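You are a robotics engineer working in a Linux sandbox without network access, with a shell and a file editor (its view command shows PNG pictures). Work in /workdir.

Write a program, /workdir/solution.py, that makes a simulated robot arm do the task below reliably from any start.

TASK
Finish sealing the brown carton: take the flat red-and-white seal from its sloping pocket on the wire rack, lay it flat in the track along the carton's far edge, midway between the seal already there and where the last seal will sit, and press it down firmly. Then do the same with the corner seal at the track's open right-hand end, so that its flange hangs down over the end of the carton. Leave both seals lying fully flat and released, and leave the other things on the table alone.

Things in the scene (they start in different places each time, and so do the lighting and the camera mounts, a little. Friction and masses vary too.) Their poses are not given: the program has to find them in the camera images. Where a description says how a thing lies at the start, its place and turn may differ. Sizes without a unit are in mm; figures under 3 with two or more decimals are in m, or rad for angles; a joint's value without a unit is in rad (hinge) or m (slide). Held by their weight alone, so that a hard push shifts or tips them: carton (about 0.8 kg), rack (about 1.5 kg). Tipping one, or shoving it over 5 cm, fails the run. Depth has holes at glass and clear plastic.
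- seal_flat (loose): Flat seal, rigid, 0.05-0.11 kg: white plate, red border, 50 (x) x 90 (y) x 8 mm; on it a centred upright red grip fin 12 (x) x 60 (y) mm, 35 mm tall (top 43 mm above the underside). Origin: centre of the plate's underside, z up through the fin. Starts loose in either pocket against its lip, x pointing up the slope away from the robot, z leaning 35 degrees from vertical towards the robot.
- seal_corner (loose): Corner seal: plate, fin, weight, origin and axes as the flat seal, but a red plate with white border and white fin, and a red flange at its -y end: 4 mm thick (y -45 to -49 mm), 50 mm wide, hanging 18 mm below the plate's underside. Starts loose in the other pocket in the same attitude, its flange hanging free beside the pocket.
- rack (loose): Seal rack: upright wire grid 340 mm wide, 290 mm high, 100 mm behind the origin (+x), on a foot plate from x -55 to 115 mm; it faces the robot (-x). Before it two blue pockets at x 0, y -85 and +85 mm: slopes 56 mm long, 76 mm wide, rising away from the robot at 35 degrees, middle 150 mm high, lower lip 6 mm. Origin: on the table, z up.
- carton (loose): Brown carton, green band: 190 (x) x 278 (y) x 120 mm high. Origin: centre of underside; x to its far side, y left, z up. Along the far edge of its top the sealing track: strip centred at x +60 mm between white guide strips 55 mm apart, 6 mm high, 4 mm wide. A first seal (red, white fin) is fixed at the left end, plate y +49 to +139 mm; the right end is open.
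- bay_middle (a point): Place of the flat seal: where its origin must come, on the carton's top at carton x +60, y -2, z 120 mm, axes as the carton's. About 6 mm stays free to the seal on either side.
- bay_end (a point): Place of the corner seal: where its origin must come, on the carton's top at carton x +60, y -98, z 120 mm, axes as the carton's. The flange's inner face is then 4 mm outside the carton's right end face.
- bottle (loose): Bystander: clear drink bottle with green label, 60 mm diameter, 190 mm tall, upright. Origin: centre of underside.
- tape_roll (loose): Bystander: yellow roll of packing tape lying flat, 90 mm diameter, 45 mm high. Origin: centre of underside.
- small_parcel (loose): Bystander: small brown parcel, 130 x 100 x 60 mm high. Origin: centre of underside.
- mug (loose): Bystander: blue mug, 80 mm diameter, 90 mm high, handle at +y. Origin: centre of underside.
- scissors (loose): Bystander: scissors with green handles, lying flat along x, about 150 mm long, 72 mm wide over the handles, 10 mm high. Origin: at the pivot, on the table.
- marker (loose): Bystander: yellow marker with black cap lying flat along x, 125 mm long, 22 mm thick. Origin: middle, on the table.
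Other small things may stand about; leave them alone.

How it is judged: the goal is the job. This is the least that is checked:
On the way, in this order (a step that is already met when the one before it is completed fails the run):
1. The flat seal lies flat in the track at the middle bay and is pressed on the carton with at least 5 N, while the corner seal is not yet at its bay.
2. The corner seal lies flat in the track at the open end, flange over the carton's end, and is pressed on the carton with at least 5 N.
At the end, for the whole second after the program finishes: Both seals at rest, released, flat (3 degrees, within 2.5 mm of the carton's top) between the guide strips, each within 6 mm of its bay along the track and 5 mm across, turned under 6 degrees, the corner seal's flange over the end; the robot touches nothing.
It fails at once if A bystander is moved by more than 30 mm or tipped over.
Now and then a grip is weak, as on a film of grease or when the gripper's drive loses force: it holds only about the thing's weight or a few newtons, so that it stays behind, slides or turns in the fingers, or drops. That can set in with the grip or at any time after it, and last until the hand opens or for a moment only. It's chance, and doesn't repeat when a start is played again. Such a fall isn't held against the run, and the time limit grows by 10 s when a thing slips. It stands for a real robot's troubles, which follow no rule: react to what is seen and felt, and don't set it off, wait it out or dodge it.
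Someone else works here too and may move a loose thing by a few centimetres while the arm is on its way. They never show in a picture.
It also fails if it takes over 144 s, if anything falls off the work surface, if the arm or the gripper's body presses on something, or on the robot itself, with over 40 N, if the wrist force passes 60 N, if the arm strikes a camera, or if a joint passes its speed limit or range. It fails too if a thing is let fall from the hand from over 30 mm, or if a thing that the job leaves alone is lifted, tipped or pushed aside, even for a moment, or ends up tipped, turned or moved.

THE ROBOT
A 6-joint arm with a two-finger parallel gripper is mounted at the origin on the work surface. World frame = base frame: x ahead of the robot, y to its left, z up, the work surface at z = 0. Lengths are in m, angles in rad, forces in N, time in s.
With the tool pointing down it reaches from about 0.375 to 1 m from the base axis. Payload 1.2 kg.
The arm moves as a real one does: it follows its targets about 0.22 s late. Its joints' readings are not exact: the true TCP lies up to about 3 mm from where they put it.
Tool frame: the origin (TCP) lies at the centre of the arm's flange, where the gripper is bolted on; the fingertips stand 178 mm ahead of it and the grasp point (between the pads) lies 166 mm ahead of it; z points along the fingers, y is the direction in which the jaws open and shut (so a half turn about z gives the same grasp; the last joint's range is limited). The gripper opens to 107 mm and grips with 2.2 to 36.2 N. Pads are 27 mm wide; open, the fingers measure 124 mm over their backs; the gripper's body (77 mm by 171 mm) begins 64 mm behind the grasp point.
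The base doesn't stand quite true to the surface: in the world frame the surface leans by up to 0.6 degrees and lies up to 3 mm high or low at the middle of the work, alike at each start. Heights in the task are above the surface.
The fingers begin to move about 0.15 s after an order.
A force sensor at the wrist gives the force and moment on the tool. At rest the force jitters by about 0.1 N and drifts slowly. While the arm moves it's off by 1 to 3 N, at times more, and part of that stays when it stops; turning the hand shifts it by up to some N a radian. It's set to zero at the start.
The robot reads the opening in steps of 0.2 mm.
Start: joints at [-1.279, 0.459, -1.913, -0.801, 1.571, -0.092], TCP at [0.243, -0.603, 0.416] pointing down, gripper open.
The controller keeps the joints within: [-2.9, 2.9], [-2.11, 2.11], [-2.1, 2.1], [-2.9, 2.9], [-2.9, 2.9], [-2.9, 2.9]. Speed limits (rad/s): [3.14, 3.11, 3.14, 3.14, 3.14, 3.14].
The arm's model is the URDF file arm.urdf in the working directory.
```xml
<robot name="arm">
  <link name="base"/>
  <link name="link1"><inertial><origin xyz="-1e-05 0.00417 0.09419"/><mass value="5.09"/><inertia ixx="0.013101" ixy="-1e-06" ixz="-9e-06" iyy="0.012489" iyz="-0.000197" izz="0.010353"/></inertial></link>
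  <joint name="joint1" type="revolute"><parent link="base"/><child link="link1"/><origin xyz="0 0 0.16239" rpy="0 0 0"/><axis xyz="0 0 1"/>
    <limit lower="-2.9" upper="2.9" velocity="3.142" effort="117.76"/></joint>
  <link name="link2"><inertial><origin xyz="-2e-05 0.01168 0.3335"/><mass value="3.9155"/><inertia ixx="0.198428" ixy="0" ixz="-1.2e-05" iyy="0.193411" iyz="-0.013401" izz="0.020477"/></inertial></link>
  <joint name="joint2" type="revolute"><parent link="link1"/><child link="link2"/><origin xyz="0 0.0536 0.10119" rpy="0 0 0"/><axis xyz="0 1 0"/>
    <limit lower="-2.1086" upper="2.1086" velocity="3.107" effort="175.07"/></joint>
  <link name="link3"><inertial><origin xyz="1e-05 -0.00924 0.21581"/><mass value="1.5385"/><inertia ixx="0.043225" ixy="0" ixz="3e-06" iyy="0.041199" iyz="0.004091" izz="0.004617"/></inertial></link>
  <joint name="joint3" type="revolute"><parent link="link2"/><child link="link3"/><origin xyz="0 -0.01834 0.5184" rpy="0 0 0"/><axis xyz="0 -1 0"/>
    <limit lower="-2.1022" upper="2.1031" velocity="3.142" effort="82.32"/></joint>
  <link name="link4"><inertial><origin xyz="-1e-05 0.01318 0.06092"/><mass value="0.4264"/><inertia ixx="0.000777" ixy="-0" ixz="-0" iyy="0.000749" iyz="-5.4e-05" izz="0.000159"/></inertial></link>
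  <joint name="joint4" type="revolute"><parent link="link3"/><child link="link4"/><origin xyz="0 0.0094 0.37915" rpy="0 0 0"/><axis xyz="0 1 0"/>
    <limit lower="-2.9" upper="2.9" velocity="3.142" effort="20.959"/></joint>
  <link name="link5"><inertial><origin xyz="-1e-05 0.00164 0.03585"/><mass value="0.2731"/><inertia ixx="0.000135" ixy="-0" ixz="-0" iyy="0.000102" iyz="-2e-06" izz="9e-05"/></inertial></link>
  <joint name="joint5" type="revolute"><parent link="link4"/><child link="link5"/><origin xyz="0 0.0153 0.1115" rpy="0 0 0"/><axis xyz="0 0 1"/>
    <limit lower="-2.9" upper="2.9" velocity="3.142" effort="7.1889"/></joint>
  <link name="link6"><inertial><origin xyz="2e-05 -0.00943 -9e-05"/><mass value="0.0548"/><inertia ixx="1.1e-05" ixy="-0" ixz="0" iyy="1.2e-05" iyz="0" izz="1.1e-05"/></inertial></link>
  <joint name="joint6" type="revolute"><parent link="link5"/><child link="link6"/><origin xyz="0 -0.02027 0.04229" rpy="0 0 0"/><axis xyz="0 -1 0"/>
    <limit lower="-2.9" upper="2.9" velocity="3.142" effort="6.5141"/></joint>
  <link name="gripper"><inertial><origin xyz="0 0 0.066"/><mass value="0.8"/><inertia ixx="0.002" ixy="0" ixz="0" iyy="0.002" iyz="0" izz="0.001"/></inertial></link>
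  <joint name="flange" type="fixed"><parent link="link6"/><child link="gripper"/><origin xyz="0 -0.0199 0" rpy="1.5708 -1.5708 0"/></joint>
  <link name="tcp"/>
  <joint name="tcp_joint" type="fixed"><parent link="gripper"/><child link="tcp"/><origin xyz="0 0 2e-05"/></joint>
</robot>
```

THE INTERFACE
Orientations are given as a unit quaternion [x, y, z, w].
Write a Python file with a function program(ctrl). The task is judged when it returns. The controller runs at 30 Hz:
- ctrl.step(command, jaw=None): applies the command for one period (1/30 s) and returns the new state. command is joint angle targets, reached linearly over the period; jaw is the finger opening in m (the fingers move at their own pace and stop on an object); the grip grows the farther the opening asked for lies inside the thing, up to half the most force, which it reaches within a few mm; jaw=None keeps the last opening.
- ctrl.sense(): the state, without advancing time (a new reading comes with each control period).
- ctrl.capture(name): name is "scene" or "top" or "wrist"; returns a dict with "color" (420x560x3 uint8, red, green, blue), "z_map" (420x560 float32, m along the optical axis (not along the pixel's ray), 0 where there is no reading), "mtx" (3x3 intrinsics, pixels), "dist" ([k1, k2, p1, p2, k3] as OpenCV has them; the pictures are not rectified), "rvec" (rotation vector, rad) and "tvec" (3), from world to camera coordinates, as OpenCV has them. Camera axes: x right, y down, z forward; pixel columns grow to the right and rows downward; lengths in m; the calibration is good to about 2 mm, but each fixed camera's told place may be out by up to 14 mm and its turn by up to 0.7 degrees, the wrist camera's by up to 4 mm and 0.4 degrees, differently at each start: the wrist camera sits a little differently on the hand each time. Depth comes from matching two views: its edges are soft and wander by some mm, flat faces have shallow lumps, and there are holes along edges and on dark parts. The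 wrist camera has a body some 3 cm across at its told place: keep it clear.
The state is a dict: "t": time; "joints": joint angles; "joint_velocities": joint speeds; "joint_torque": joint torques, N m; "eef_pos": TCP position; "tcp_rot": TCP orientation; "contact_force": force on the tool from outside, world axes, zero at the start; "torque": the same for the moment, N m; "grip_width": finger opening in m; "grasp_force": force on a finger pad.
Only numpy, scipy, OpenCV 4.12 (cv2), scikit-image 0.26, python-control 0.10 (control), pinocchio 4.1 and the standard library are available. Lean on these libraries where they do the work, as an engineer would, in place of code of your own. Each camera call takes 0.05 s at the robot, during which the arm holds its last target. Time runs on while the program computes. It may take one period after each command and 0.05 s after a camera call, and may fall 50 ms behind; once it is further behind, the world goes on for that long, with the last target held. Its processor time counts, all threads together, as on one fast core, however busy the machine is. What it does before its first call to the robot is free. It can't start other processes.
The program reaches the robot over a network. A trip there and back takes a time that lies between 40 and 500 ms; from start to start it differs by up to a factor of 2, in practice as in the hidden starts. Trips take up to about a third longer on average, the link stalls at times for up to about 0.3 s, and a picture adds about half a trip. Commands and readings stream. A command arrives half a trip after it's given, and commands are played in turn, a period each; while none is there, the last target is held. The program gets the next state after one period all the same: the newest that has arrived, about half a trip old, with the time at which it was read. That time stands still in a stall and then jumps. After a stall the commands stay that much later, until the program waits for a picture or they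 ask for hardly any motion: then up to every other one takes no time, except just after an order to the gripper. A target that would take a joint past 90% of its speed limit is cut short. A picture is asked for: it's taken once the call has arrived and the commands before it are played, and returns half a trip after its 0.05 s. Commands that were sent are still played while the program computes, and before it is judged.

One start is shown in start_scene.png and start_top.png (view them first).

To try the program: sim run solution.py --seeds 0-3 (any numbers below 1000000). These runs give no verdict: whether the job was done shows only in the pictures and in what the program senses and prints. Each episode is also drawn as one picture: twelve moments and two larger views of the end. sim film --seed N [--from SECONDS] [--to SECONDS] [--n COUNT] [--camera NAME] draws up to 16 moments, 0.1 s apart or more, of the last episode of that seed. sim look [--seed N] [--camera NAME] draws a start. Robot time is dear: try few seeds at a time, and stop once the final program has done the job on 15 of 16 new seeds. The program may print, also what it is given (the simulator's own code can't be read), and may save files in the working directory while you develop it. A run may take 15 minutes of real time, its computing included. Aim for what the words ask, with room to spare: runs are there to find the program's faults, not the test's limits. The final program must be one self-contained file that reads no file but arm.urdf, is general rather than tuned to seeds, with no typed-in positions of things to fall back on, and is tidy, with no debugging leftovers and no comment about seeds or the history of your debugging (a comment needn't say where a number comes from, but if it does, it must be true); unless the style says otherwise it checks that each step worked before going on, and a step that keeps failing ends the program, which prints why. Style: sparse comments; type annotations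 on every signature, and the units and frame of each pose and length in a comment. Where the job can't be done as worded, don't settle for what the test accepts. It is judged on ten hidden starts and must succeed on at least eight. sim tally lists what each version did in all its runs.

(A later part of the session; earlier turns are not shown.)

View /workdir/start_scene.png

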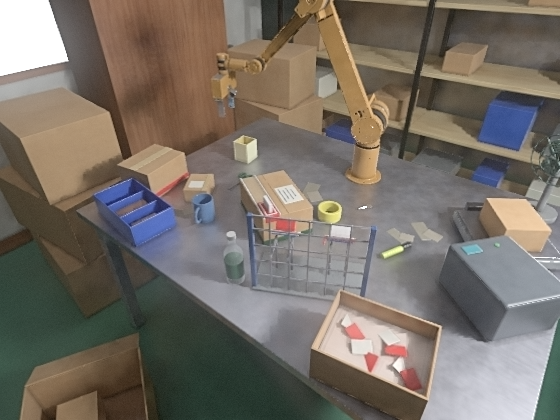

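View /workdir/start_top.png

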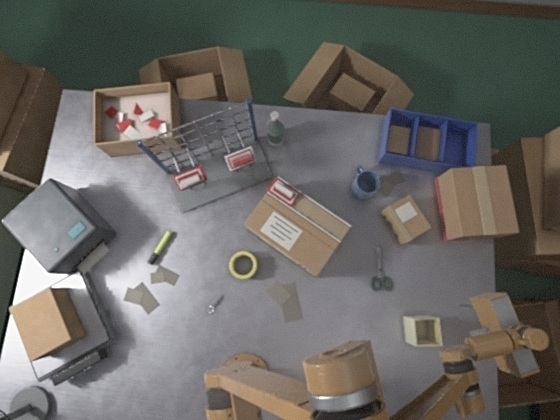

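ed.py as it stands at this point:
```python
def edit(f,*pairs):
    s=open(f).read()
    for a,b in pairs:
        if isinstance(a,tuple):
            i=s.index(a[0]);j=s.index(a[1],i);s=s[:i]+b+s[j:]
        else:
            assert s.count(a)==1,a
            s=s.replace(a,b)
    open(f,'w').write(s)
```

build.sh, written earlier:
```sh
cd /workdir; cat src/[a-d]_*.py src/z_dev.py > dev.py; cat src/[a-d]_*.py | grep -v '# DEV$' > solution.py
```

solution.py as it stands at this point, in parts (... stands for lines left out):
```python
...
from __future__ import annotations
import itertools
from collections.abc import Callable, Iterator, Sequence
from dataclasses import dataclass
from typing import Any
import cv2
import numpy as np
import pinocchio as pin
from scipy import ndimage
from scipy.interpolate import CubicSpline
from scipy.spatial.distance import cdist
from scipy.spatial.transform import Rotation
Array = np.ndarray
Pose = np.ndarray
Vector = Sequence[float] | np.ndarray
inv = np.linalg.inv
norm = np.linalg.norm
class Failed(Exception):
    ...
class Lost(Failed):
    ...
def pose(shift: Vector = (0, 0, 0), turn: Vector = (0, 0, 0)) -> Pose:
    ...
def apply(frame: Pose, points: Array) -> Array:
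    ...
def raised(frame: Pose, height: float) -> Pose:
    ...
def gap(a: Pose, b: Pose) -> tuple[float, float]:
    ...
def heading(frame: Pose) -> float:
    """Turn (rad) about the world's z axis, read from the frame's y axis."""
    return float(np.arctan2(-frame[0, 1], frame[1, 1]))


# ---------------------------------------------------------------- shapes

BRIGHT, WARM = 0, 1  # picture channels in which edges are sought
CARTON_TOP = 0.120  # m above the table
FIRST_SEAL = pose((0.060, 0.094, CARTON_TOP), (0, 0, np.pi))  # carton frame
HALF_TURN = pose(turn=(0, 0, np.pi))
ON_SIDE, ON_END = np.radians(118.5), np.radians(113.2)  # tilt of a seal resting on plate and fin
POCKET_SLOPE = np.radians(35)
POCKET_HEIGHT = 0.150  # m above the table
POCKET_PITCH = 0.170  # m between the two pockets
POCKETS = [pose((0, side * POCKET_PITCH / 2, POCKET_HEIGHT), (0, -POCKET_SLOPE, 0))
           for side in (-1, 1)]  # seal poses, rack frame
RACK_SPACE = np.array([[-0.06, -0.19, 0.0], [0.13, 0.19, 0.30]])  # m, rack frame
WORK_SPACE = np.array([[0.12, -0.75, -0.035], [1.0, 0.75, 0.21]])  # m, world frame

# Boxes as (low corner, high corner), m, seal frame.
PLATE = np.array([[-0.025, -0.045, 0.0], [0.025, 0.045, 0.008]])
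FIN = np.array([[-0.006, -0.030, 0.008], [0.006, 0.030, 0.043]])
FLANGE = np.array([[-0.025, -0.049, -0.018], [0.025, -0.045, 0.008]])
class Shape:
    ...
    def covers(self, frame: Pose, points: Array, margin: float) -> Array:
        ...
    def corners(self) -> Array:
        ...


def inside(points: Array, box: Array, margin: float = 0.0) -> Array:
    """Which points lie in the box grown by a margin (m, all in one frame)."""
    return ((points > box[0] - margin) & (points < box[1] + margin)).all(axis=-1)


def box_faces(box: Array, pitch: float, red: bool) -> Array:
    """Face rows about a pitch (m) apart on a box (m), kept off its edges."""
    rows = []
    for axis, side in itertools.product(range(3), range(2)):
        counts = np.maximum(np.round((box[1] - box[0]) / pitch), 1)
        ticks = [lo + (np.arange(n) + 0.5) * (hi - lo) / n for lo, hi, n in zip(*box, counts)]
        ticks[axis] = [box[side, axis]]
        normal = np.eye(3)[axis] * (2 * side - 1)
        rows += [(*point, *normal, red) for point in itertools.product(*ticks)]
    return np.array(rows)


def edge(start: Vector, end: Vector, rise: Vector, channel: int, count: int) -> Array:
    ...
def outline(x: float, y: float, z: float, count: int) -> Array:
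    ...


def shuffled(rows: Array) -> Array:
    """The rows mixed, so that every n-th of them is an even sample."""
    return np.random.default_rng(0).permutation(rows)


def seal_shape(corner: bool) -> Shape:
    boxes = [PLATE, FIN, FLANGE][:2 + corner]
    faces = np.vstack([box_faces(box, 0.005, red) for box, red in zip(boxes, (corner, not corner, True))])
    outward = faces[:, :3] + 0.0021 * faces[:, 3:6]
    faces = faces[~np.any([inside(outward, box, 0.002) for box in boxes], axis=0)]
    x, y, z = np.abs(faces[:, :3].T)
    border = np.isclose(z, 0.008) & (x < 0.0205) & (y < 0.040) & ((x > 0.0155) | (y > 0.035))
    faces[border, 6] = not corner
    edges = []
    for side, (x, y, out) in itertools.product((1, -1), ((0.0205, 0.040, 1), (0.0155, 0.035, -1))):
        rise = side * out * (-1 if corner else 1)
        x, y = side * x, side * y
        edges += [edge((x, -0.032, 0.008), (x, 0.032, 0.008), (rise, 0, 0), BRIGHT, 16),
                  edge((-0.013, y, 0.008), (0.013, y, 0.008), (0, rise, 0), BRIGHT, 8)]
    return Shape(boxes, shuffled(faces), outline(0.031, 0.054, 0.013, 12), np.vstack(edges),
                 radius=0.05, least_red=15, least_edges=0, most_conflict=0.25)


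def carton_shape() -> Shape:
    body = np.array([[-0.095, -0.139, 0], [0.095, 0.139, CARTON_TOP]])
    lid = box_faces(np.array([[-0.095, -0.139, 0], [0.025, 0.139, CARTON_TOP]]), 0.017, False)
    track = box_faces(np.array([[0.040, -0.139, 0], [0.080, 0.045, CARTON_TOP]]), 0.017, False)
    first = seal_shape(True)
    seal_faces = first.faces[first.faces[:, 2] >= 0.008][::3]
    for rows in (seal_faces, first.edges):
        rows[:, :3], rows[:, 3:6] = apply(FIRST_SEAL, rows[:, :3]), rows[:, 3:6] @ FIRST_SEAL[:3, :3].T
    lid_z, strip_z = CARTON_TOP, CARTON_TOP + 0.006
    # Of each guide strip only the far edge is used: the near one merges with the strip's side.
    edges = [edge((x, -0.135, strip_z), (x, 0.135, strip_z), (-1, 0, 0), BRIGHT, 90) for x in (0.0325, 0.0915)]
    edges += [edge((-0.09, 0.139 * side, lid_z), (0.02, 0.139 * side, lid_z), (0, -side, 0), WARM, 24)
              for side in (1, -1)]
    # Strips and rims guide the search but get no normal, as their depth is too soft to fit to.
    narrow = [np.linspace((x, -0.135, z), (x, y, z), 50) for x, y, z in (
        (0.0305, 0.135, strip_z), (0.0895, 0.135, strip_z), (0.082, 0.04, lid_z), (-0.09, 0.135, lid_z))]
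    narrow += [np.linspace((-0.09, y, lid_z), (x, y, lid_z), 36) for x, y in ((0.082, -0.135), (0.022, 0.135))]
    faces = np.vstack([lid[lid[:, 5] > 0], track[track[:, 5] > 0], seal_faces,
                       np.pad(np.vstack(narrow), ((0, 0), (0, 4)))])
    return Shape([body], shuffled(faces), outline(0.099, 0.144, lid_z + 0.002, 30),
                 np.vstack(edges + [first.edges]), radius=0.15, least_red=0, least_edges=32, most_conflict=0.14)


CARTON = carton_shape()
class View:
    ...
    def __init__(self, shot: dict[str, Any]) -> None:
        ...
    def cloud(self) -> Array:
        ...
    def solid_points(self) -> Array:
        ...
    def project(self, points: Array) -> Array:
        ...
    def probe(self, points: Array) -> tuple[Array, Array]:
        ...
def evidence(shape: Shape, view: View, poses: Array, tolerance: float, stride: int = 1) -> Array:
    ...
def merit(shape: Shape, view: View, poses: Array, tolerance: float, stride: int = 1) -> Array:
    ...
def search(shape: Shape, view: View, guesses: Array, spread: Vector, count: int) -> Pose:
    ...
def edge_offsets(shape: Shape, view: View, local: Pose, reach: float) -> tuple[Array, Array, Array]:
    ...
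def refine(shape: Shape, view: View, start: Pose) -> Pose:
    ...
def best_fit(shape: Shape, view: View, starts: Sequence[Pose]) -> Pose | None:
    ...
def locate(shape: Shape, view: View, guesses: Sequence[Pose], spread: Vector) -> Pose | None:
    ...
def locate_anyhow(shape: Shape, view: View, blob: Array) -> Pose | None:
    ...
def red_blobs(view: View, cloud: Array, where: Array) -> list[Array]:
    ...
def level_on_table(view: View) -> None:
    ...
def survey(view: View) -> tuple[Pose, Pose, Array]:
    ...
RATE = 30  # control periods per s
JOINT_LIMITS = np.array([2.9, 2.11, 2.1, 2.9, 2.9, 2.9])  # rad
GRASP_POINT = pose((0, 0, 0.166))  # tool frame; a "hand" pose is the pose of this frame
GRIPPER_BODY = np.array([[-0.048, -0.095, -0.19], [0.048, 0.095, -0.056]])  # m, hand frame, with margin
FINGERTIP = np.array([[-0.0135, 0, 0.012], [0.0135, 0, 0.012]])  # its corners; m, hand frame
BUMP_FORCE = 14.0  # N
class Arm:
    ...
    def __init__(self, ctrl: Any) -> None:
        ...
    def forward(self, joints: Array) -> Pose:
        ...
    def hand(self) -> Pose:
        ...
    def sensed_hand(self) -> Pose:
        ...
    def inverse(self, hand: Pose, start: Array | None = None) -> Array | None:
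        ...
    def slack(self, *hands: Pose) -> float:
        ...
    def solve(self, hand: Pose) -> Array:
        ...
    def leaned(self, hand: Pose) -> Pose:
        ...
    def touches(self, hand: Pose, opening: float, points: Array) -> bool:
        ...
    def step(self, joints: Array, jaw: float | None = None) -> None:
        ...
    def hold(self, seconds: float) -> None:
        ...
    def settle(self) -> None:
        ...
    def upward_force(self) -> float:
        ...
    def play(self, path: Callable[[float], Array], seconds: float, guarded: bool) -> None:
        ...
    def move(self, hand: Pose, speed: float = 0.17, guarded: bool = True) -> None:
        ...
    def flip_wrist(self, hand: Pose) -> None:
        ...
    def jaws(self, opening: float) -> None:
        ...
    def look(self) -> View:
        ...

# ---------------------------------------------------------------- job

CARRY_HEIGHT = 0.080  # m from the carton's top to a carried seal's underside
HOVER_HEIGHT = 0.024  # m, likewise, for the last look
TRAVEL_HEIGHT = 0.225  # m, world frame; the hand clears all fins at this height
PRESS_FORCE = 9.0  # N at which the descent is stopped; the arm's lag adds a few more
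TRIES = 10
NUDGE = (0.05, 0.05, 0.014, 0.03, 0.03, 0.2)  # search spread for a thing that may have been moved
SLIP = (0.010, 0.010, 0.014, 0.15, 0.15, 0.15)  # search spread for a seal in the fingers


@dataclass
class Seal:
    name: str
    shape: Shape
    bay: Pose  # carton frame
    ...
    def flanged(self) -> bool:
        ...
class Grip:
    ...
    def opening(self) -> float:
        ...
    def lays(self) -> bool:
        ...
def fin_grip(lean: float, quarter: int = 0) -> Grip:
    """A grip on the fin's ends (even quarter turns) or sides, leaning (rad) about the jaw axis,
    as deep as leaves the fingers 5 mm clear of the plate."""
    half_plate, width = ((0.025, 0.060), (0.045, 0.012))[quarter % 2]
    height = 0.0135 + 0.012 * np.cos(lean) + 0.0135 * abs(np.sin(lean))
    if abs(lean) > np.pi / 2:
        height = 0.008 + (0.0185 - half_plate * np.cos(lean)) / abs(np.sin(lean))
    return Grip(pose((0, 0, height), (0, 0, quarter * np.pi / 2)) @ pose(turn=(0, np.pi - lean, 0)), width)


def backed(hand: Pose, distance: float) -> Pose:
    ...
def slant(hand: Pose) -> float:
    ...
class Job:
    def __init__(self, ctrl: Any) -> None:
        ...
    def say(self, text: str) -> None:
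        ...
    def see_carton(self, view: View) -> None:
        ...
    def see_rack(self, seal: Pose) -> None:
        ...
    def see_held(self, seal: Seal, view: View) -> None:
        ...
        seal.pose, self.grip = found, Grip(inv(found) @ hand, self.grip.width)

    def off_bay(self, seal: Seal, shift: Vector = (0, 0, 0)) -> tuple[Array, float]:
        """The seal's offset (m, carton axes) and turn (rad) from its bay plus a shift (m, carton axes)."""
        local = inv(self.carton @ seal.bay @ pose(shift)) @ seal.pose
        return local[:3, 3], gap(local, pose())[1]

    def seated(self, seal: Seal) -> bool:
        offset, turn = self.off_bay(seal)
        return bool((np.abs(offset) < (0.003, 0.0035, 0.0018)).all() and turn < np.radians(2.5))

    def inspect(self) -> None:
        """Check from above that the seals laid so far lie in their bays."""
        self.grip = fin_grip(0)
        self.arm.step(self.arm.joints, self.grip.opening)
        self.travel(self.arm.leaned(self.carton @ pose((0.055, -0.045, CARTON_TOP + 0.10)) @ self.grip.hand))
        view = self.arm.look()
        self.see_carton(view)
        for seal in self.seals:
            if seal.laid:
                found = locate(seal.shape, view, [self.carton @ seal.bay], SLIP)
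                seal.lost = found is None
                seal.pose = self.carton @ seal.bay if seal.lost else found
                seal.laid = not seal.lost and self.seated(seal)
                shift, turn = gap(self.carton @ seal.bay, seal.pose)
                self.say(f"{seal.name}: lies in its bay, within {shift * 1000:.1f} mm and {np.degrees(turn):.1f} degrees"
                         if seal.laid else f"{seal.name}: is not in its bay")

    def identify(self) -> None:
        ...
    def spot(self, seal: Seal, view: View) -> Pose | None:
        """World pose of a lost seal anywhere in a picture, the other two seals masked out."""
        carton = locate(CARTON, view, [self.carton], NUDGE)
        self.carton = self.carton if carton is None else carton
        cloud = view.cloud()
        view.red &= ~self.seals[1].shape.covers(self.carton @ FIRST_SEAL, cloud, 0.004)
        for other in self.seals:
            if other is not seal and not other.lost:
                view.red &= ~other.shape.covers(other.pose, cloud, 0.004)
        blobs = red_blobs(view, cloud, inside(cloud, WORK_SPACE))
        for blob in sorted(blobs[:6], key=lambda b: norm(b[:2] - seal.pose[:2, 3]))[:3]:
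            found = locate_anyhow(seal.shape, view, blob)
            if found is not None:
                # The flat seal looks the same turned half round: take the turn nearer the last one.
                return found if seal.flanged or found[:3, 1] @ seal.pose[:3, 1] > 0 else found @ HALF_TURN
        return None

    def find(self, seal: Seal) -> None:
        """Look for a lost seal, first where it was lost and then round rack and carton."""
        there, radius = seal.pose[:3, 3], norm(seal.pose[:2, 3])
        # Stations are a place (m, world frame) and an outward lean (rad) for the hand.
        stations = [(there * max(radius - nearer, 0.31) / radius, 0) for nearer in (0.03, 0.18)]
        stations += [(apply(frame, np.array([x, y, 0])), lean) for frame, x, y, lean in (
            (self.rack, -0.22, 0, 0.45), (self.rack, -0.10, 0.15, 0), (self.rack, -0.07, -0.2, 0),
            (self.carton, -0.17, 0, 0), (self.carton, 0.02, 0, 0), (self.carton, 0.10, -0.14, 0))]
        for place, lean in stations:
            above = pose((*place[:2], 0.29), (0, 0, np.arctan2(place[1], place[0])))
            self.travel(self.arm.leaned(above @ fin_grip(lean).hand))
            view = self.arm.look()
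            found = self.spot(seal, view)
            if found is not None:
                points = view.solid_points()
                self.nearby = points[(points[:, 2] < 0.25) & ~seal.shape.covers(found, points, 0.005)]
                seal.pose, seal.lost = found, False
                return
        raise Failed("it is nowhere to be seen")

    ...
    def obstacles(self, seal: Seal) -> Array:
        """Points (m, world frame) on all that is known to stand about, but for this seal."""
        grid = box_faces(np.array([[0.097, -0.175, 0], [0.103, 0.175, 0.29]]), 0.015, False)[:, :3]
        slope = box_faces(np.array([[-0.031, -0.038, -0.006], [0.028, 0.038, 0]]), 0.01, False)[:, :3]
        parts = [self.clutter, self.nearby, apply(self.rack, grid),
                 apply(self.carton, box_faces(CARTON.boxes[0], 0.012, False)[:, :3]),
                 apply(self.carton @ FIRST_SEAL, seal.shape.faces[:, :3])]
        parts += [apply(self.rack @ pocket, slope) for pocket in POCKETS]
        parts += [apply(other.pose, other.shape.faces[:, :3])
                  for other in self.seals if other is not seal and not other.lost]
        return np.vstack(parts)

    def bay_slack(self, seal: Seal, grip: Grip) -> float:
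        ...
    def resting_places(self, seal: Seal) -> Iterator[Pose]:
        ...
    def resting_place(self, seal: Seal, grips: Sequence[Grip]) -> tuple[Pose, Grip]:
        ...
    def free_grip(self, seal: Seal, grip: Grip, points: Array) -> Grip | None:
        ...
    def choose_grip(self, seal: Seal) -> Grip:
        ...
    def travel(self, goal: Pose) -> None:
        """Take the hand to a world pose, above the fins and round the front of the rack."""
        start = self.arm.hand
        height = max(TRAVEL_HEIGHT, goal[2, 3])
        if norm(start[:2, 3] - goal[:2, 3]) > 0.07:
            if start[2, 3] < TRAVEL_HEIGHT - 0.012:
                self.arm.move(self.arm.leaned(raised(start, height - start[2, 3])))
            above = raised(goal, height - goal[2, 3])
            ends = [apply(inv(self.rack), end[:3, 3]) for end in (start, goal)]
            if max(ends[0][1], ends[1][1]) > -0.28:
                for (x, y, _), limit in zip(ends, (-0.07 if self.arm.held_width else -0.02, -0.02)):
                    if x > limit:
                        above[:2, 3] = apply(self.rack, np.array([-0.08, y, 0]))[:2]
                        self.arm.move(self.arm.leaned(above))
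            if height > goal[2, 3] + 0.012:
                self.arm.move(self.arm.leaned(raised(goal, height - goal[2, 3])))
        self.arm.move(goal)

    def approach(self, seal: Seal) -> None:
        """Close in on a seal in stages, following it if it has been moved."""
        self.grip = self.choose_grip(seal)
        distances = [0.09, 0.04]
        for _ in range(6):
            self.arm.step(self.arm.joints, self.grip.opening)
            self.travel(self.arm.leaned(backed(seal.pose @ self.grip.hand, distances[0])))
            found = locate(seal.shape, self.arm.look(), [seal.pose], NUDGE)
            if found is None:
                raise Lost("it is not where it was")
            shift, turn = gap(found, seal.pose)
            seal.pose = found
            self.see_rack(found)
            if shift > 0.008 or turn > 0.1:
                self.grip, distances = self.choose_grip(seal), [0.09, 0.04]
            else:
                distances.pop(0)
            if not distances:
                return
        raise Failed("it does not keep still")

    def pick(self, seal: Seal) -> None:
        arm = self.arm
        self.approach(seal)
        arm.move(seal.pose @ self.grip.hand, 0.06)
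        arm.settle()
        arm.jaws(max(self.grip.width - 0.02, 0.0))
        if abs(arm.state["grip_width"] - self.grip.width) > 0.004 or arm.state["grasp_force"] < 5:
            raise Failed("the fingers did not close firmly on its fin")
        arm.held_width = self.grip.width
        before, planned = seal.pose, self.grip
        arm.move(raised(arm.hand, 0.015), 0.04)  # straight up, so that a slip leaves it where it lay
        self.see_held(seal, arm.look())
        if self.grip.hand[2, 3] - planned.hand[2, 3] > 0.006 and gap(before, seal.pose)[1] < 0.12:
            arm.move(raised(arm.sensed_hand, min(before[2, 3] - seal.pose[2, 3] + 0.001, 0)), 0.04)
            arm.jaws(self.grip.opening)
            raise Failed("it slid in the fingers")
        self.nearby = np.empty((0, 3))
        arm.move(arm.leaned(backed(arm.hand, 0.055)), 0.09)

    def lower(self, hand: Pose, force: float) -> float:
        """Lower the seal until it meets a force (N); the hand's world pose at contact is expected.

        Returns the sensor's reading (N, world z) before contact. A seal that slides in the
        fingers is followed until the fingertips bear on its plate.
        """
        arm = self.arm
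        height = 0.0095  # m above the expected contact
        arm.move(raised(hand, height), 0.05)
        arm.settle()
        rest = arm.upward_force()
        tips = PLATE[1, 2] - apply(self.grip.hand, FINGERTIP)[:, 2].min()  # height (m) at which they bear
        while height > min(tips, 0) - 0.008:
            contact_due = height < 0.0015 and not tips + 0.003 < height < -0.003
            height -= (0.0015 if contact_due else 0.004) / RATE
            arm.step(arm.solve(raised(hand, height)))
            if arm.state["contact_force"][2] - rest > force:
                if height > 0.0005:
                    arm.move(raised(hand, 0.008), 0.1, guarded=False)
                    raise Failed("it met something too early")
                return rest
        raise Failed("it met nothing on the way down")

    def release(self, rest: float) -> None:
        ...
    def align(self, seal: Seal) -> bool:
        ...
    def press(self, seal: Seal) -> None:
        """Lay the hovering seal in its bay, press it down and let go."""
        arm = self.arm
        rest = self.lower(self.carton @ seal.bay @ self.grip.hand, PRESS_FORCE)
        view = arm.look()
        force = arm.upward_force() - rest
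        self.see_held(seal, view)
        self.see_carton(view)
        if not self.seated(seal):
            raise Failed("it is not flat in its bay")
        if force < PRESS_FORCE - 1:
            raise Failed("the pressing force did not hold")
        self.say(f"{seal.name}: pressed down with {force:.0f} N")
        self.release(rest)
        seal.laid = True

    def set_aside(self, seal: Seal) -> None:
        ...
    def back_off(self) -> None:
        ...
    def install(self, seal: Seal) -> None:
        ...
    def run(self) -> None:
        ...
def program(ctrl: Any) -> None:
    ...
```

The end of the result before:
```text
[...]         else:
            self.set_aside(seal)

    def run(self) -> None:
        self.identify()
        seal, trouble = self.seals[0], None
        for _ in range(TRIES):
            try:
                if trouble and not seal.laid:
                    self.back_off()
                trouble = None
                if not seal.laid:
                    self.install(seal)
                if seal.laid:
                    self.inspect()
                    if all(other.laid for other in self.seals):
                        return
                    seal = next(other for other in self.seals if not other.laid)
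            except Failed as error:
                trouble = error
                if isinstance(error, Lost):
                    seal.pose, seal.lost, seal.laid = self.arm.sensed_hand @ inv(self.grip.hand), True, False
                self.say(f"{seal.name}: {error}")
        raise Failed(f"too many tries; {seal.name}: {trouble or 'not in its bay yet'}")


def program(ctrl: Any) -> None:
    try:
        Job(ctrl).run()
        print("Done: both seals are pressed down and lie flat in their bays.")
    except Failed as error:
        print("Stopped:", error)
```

```bash
cd /workdir; python3 - <<'E'
from ed import edit
edit('src/d_job.py',
(("    def lower(","        Returns the sensor"),'''    def lower(self, hand: Pose) -> float:
        """Lower the seal until it bears on the carton, as is expected at a world pose of the hand.

'''),
("- rest > force:","- rest > PRESS_FORCE:"),
("        tips = PLATE[1, 2] - apply(self.grip.hand, FINGERTIP)[:, 2].min()  # height (m) at which they bear\n",
 "        tips = PLATE[1, 2] - apply(self.grip.hand, FINGERTIP)[:, 2].min()  # m, likewise, fingertips on plate\n"),
(("        rest = self.lower(","        self.say(f\"{seal.name}: pressed"),'''        rest = self.lower(self.carton @ seal.bay @ self.grip.hand)
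        for _ in range(5):
            view = arm.look()
            force = arm.upward_force() - rest
            self.see_held(seal, view)
            self.see_carton(view)
            if not self.seated(seal):
                raise Failed("it is not flat in its bay")
            if force > PRESS_FORCE - 1:
                break
            arm.move(raised(arm.hand, -0.0015), guarded=False)
        else:
            raise Failed("the pressing force does not hold")
'''),
('''            if found is not None:
                # The flat''','''            if found is not None and np.any(np.greater(gap(found, first), (0.04, 0.25))):
                # The flat'''),
('''        view.red &= ~self.seals[1].shape.covers(self.carton @ FIRST_SEAL, cloud, 0.004)
''','''        first = self.carton @ FIRST_SEAL
        view.red &= ~self.seals[1].shape.covers(first, cloud, 0.004)
'''),
('''                self.say(f"{seal.name}: lies in its bay, within {shift * 1000:.1f} mm and {np.degrees(turn):.1f} degrees"
                         if seal.laid else f"{seal.name}: is not in its bay")
''','''                verdict = f"lies in its bay, within {shift * 1000:.1f} mm and {np.degrees(turn):.1f} degrees"
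                self.say(f"{seal.name}: {verdict if seal.laid else 'is not in its bay'}")
'''),
('''NUDGE = (0.05, 0.05, 0.014, 0.03, 0.03, 0.2)  # search spread for a thing that may have been moved
SLIP = (0.010, 0.010, 0.014, 0.15, 0.15, 0.15)  # search spread for a seal in the fingers
''','''# Search spreads along (m) and about (rad) the world axes.
NUDGE = (0.05, 0.05, 0.014, 0.03, 0.03, 0.2)  # for a thing that may have been moved
SLIP = (0.010, 0.010, 0.014, 0.15, 0.15, 0.15)  # for a seal in the fingers or just let go
'''),
("TRIES = 10\n","TRIES = 10  # attempts at laying, for both seals together\n"),
('''    def seated(self, seal: Seal) -> bool:
''','''    def seated(self, seal: Seal) -> bool:
        """Whether the seal lies flat in its bay; the limits are in m along the carton's axes."""
'''),
('''    def pick(self, seal: Seal) -> None:
''','''    def pick(self, seal: Seal) -> None:
        """Grip the seal's fin, lift it a little, see that it has come along and draw it out."""
'''),
('''        grid = box_faces(np.array([[0.097, -0.175, 0], [0.103, 0.175, 0.29]]), 0.015, False)[:, :3]
        slope = box_faces(np.array([[-0.031, -0.038, -0.006], [0.028, 0.038, 0]]), 0.01, False)[:, :3]
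''','''        grid, slope = box_faces(RACK_GRID, 0.015)[:, :3], box_faces(POCKET_FLOOR, 0.01)[:, :3]
'''),
("box_faces(CARTON.boxes[0], 0.012, False)","box_faces(CARTON.boxes[0], 0.012)"),
("        distances = [0.09, 0.04]\n","        distances = [0.09, 0.04]  # m back along the fingers\n"),
("        height = 0.0135 + 0.012" if False else "    half_plate, width = ((0.025, 0.060), (0.045, 0.012))[quarter % 2]\n","    half_plate, width = ((0.025, 0.060), (0.045, 0.012))[quarter % 2]  # m, seal frame, as is the height\n"),
("for end in (start, goal)]\n","for end in (start, goal)]  # m, rack frame\n"),
)
edit('src/b_vision.py',
("pitch: float, red: bool)","pitch: float, red: bool = False)"),
("[0.025, 0.139, CARTON_TOP]]), 0.017, False)","[0.025, 0.139, CARTON_TOP]]), 0.017)"),
("[0.080, 0.045, CARTON_TOP]]), 0.017, False)","[0.080, 0.045, CARTON_TOP]]), 0.017)"),
("RACK_SPACE = ","POCKET_FLOOR = np.array([[-0.031, -0.038, -0.006], [0.028, 0.038, 0]])  # m, frame of the seal on it\nRACK_GRID = np.array([[0.097, -0.175, 0], [0.103, 0.175, 0.29]])  # m, rack frame\nRACK_SPACE = "),
("def seal_shape(corner: bool) -> Shape:\n","def seal_shape(corner: bool) -> Shape:\n    \"\"\"The flat or the corner seal with its printed border (m, seal frame).\"\"\"\n"),
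("def carton_shape() -> Shape:\n","def carton_shape() -> Shape:\n    \"\"\"The carton's top with its track and first seal (m, carton frame).\"\"\"\n"),
("HALF_TURN = pose(turn=(0, 0, np.pi))","HALF_TURN = pose(turn=(0, 0, np.pi))  # seal frame"),
("# tilt of a seal resting","# rad; tilt of a seal resting"),
)
E
sh build.sh; python3 -m pyflakes solution.py 2>&1 | head; grep -n "DEV" solution.py; wc -l solution.py; awk 'length>120' solution.py; cp dev.py vis.py; python3 t8.py | head -2; sim run solution.py --seeds 100-107 | grep -v drawn
```

```text
1072 solution.py
11 stage 0.493 0.753 0.14
[ 0.01855811  0.01293421  0.04494616  0.24979947  1.58592337 12.86666667] [3.61688672e-02 1.53544159e-02 2.99052306e-01 2.49799856e-01
seed 100: ran (82.72 s, 0.78 s of it while the program computed)
  peaks (forces smoothed over 0.04 s; joint_speed as a share of its limit): {'wrist_N': 13.13, 'joint_speed': 0.51}
  printed:
     35.7 s  flat seal: pressed down with 14 N
     41.2 s  flat seal: lies in its bay, within 0.5 mm and 0.2 degrees
     75.3 s  corner seal: pressed down with 14 N
     80.9 s  flat seal: lies in its bay, within 0.5 mm and 0.2 degrees
     80.9 s  corner seal: lies in its bay, within 0.2 mm and 0.3 degrees
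    Done: both seals are pressed down and lie flat in their bays.
seed 101: ran (75.17 s, 0.79 s of it while the program computed)
  peaks (forces smoothed over 0.04 s; joint_speed as a share of its limit): {'wrist_N': 12.73, 'joint_speed': 0.5}
  printed:
     32.7 s  flat seal: pressed down with 13 N
     37.8 s  flat seal: lies in its bay, within 0.5 mm and 0.1 degrees
     68.3 s  corner seal: pressed down with 13 N
     73.4 s  flat seal: lies in its bay, within 0.5 mm and 0.2 degrees
     73.4 s  corner seal: lies in its bay, within 0.1 mm and 0.6 degrees
    Done: both seals are pressed down and lie flat in their bays.
seed 102: ran (74.06 s, 0.82 s of it while the program computed)
  peaks (forces smoothed over 0.04 s; joint_speed as a share of its limit): {'wrist_N': 13.91, 'joint_speed': 0.5}; upsets: ['carton was moved 26 mm at 20.2 s']
  printed:
     33.7 s  flat seal: pressed down with 14 N
     38.7 s  flat seal: lies in its bay, within 0.5 mm and 0.3 degrees
     67.4 s  corner seal: pressed down with 15 N
     72.3 s  flat seal: lies in its bay, within 0.5 mm and 0.4 degrees
     72.3 s  corner seal: lies in its bay, within 0.8 mm and 0.5 degrees
    Done: both seals are pressed down and lie flat in their bays.
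seed 103: ran (75.23 s, 0.77 s of it while the program computed)
  peaks (forces smoothed over 0.04 s; joint_speed as a share of its limit): {'wrist_N': 11.8, 'joint_speed': 0.5}; upsets: ['carton was moved 18 mm at 20.0 s']
  printed:
     33.6 s  flat seal: pressed down with 13 N
     38.8 s  flat seal: lies in its bay, within 0.4 mm and 0.1 degrees
     68.2 s  corner seal: pressed down with 12 N
     73.5 s  flat seal: lies in its bay, within 0.4 mm and 0.2 degrees
     73.5 s  corner seal: lies in its bay, within 0.1 mm and 0.1 degrees
    Done: both seals are pressed down and lie flat in their bays.
seed 104: ran (75.13 s, 0.8 s of it while the program computed)
  peaks (forces smoothed over 0.04 s; joint_speed as a share of its limit): {'wrist_N': 15.92, 'joint_speed': 0.5}
  printed:
     32.3 s  flat seal: pressed down with 15 N
     37.5 s  flat seal: lies in its bay, within 0.4 mm and 0.2 degrees
     68.0 s  corner seal: pressed down with 16 N
     73.3 s  flat seal: lies in its bay, within 0.4 mm and 0.2 degrees
     73.3 s  corner seal: lies in its bay, within 0.2 mm and 0.4 degrees
    Done: both seals are pressed down and lie flat in their bays.
seed 105: ran (79.43 s, 0.82 s of it while the program computed)
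  peaks (forces smoothed over 0.04 s; joint_speed as a share of its limit): {'wrist_N': 12.97, 'joint_speed': 0.51}; upsets: ['carton was moved 29 mm at 24.7 s']
  printed:
     36.3 s  flat seal: pressed down with 13 N
     42.0 s  flat seal: lies in its bay, within 0.4 mm and 0.4 degrees
     72.0 s  corner seal: pressed down with 13 N
     77.5 s  flat seal: lies in its bay, within 0.5 mm and 0.3 degrees
     77.5 s  corner seal: lies in its bay, within 0.3 mm and 0.5 degrees
    Done: both seals are pressed down and lie flat in their bays.
seed 106: ran (68.54 s, 0.81 s of it while the program computed)
  peaks (forces smoothed over 0.04 s; joint_speed as a share of its limit): {'wrist_N': 11.91, 'joint_speed': 0.5}
  printed:
     29.8 s  flat seal: pressed down with 13 N
     34.4 s  flat seal: lies in its bay, within 0.2 mm and 0.4 degrees
     62.0 s  corner seal: pressed down with 12 N
     66.8 s  flat seal: lies in its bay, within 0.3 mm and 0.2 degrees
     66.8 s  corner seal: lies in its bay, within 0.4 mm and 0.3 degrees
    Done: both seals are pressed down and lie flat in their bays.
seed 107: ran (73.5 s, 0.78 s of it while the program computed)
  peaks (forces smoothed over 0.04 s; joint_speed as a share of its limit): {'wrist_N': 12.29, 'joint_speed': 0.5}
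  printed:
     32.1 s  flat seal: pressed down with 13 N
     37.1 s  flat seal: lies in its bay, within 0.1 mm and 0.6 degrees
     66.9 s  corner seal: pressed down with 12 N
     71.8 s  flat seal: lies in its bay, within 0.2 mm and 0.3 degrees
     71.8 s  corner seal: lies in its bay, within 0.1 mm and 0.6 degrees
    Done: both seals are pressed down and lie flat in their bays.
8 run
```

```bash
cd /workdir; sim run solution.py --seeds 108-115 | grep -v drawn; sim tally solution.py; ls -t pics | head -17
```

```text
seed 108: ran (82.76 s, 0.9 s of it while the program computed)
  peaks (forces smoothed over 0.04 s; joint_speed as a share of its limit): {'wrist_N': 12.83, 'joint_speed': 0.51}; upsets: ['carton was moved 27 mm at 22.2 s']
  printed:
     36.8 s  flat seal: pressed down with 13 N
     42.6 s  flat seal: lies in its bay, within 0.4 mm and 0.3 degrees
     75.2 s  corner seal: pressed down with 13 N
     80.9 s  flat seal: lies in its bay, within 0.4 mm and 0.1 degrees
     80.9 s  corner seal: lies in its bay, within 0.2 mm and 0.3 degrees
    Done: both seals are pressed down and lie flat in their bays.
seed 109: ran (77.62 s, 0.82 s of it while the program computed)
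  peaks (forces smoothed over 0.04 s; joint_speed as a share of its limit): {'wrist_N': 15.76, 'joint_speed': 0.5}
  printed:
     34.0 s  flat seal: pressed down with 16 N
     39.4 s  flat seal: lies in its bay, within 0.6 mm and 0.5 degrees
     70.0 s  corner seal: pressed down with 16 N
     75.8 s  flat seal: lies in its bay, within 0.6 mm and 0.3 degrees
     75.8 s  corner seal: lies in its bay, within 0.7 mm and 0.4 degrees
    Done: both seals are pressed down and lie flat in their bays.
seed 110: ran (77.72 s, 0.81 s of it while the program computed)
  peaks (forces smoothed over 0.04 s; joint_speed as a share of its limit): {'wrist_N': 12.56, 'joint_speed': 0.5}
  printed:
     34.0 s  flat seal: pressed down with 13 N
     39.6 s  flat seal: lies in its bay, within 0.3 mm and 0.2 degrees
     70.4 s  corner seal: pressed down with 13 N
     75.9 s  flat seal: lies in its bay, within 0.5 mm and 0.2 degrees
     75.9 s  corner seal: lies in its bay, within 0.4 mm and 0.4 degrees
    Done: both seals are pressed down and lie flat in their bays.
seed 111: ran (81.18 s, 0.8 s of it while the program computed)
  peaks (forces smoothed over 0.04 s; joint_speed as a share of its limit): {'wrist_N': 13.44, 'joint_speed': 0.51}
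  printed:
     35.8 s  flat seal: pressed down with 14 N
     41.5 s  flat seal: lies in its bay, within 0.5 mm and 0.8 degrees
     73.4 s  corner seal: pressed down with 13 N
     79.2 s  flat seal: lies in its bay, within 0.6 mm and 0.9 degrees
     79.2 s  corner seal: lies in its bay, within 0.2 mm and 0.6 degrees
    Done: both seals are pressed down and lie flat in their bays.
seed 112: ran (73.64 s, 0.77 s of it while the program computed)
  peaks (forces smoothed over 0.04 s; joint_speed as a share of its limit): {'wrist_N': 12.38, 'joint_speed': 0.5}
  printed:
     33.3 s  flat seal: pressed down with 13 N
     38.4 s  flat seal: lies in its bay, within 0.3 mm and 0.3 degrees
     66.8 s  corner seal: pressed down with 13 N
     71.9 s  flat seal: lies in its bay, within 0.3 mm and 0.1 degrees
     71.9 s  corner seal: lies in its bay, within 0.1 mm and 0.3 degrees
    Done: both seals are pressed down and lie flat in their bays.
seed 113: ran (67.64 s, 0.74 s of it while the program computed)
  peaks (forces smoothed over 0.04 s; joint_speed as a share of its limit): {'wrist_N': 13.73, 'joint_speed': 0.5}
  printed:
     30.7 s  flat seal: pressed down with 14 N
     35.4 s  flat seal: lies in its bay, within 0.1 mm and 0.1 degrees
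     61.3 s  corner seal: pressed down with 13 N
     66.0 s  flat seal: lies in its bay, within 0.1 mm and 0.4 degrees
     66.0 s  corner seal: lies in its bay, within 0.5 mm and 0.3 degrees
    Done: both seals are pressed down and lie flat in their bays.
seed 114: ran (75.59 s, 0.8 s of it while the program computed)
  peaks (forces smoothed over 0.04 s; joint_speed as a share of its limit): {'wrist_N': 12.4, 'joint_speed': 0.5}
  printed:
     33.9 s  flat seal: pressed down with 13 N
     39.0 s  flat seal: lies in its bay, within 0.3 mm and 0.3 degrees
     68.4 s  corner seal: pressed down with 13 N
     73.8 s  flat seal: lies in its bay, within 0.3 mm and 0.1 degrees
     73.8 s  corner seal: lies in its bay, within 0.3 mm and 0.2 degrees
    Done: both seals are pressed down and lie flat in their bays.
seed 115: ran (2.03 s)
  peaks (forces smoothed over 0.04 s; joint_speed as a share of its limit): {'wrist_N': 0.02, 'joint_speed': 0.0}
  printed:
    Stopped: the top camera does not show three seals
8 run
versions 1-1: 1 runs
version 2, probe1.py: 2 runs, on seeds 1-2; peak wrist force 2 N, highest fall 0 mm, largest shift of a thing to be left alone 0 mm
version 3, probe0.py: 12 runs, on seeds 3-14; peak wrist force 0 N, highest fall 0 mm, largest shift of a thing to be left alone 0 mm
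version 4, probe2.py: 3 runs, on seeds 3-5; peak wrist force 1 N, highest fall 0 mm, largest shift of a thing to be left alone 0 mm
version 5, dev.py: 1 runs, on seeds 5; peak wrist force 0 N, highest fall 0 mm, largest shift of a thing to be left alone 0 mm
version 6, dev.py: 1 runs, on seeds 5; peak wrist force 0 N, highest fall 0 mm, largest shift of a thing to be left alone 0 mm
version 7, dev.py: 9 runs, on seeds 5-13; peak wrist force 15 N, highest fall 0 mm, largest shift of a thing to be left alone 0 mm
version 8, dev.py: 4 runs, on seeds 6-9; peak wrist force 13 N, highest fall 0 mm, largest shift of a thing to be left alone 0 mm
version 9, drop.py: 4 runs, on seeds 14-17; peak wrist force 16 N, highest fall 152 mm, largest shift of a thing to be left alone 1 mm
version 10, drop.py: 4 runs, on seeds 15-18; peak wrist force 15 N, highest fall 148 mm, largest shift of a thing to be left alone 17 mm
version 11, dev.py: 8 runs, on seeds 20-27; peak wrist force 17 N, highest fall 1 mm, largest shift of a thing to be left alone 0 mm
version 12, dev.py: 1 runs, on seeds 23; peak wrist force 12 N, highest fall 0 mm, largest shift of a thing to be left alone 0 mm
version 13, solution.py as it stands: 16 runs, on seeds 100-115; peak wrist force 16 N, highest fall 1 mm, largest shift of a thing to be left alone 0 mm
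film_66_114.png
film_66_113.png
film_66_112.png
film_66_111.png
film_66_110.png
film_66_109.png
film_66_108.png
film_58_107.png
film_58_106.png
film_58_105.png
film_58_104.png
film_58_103.png
film_58_102.png
film_58_101.png
film_58_100.png
film_50_23.png
part_5_23.png
```

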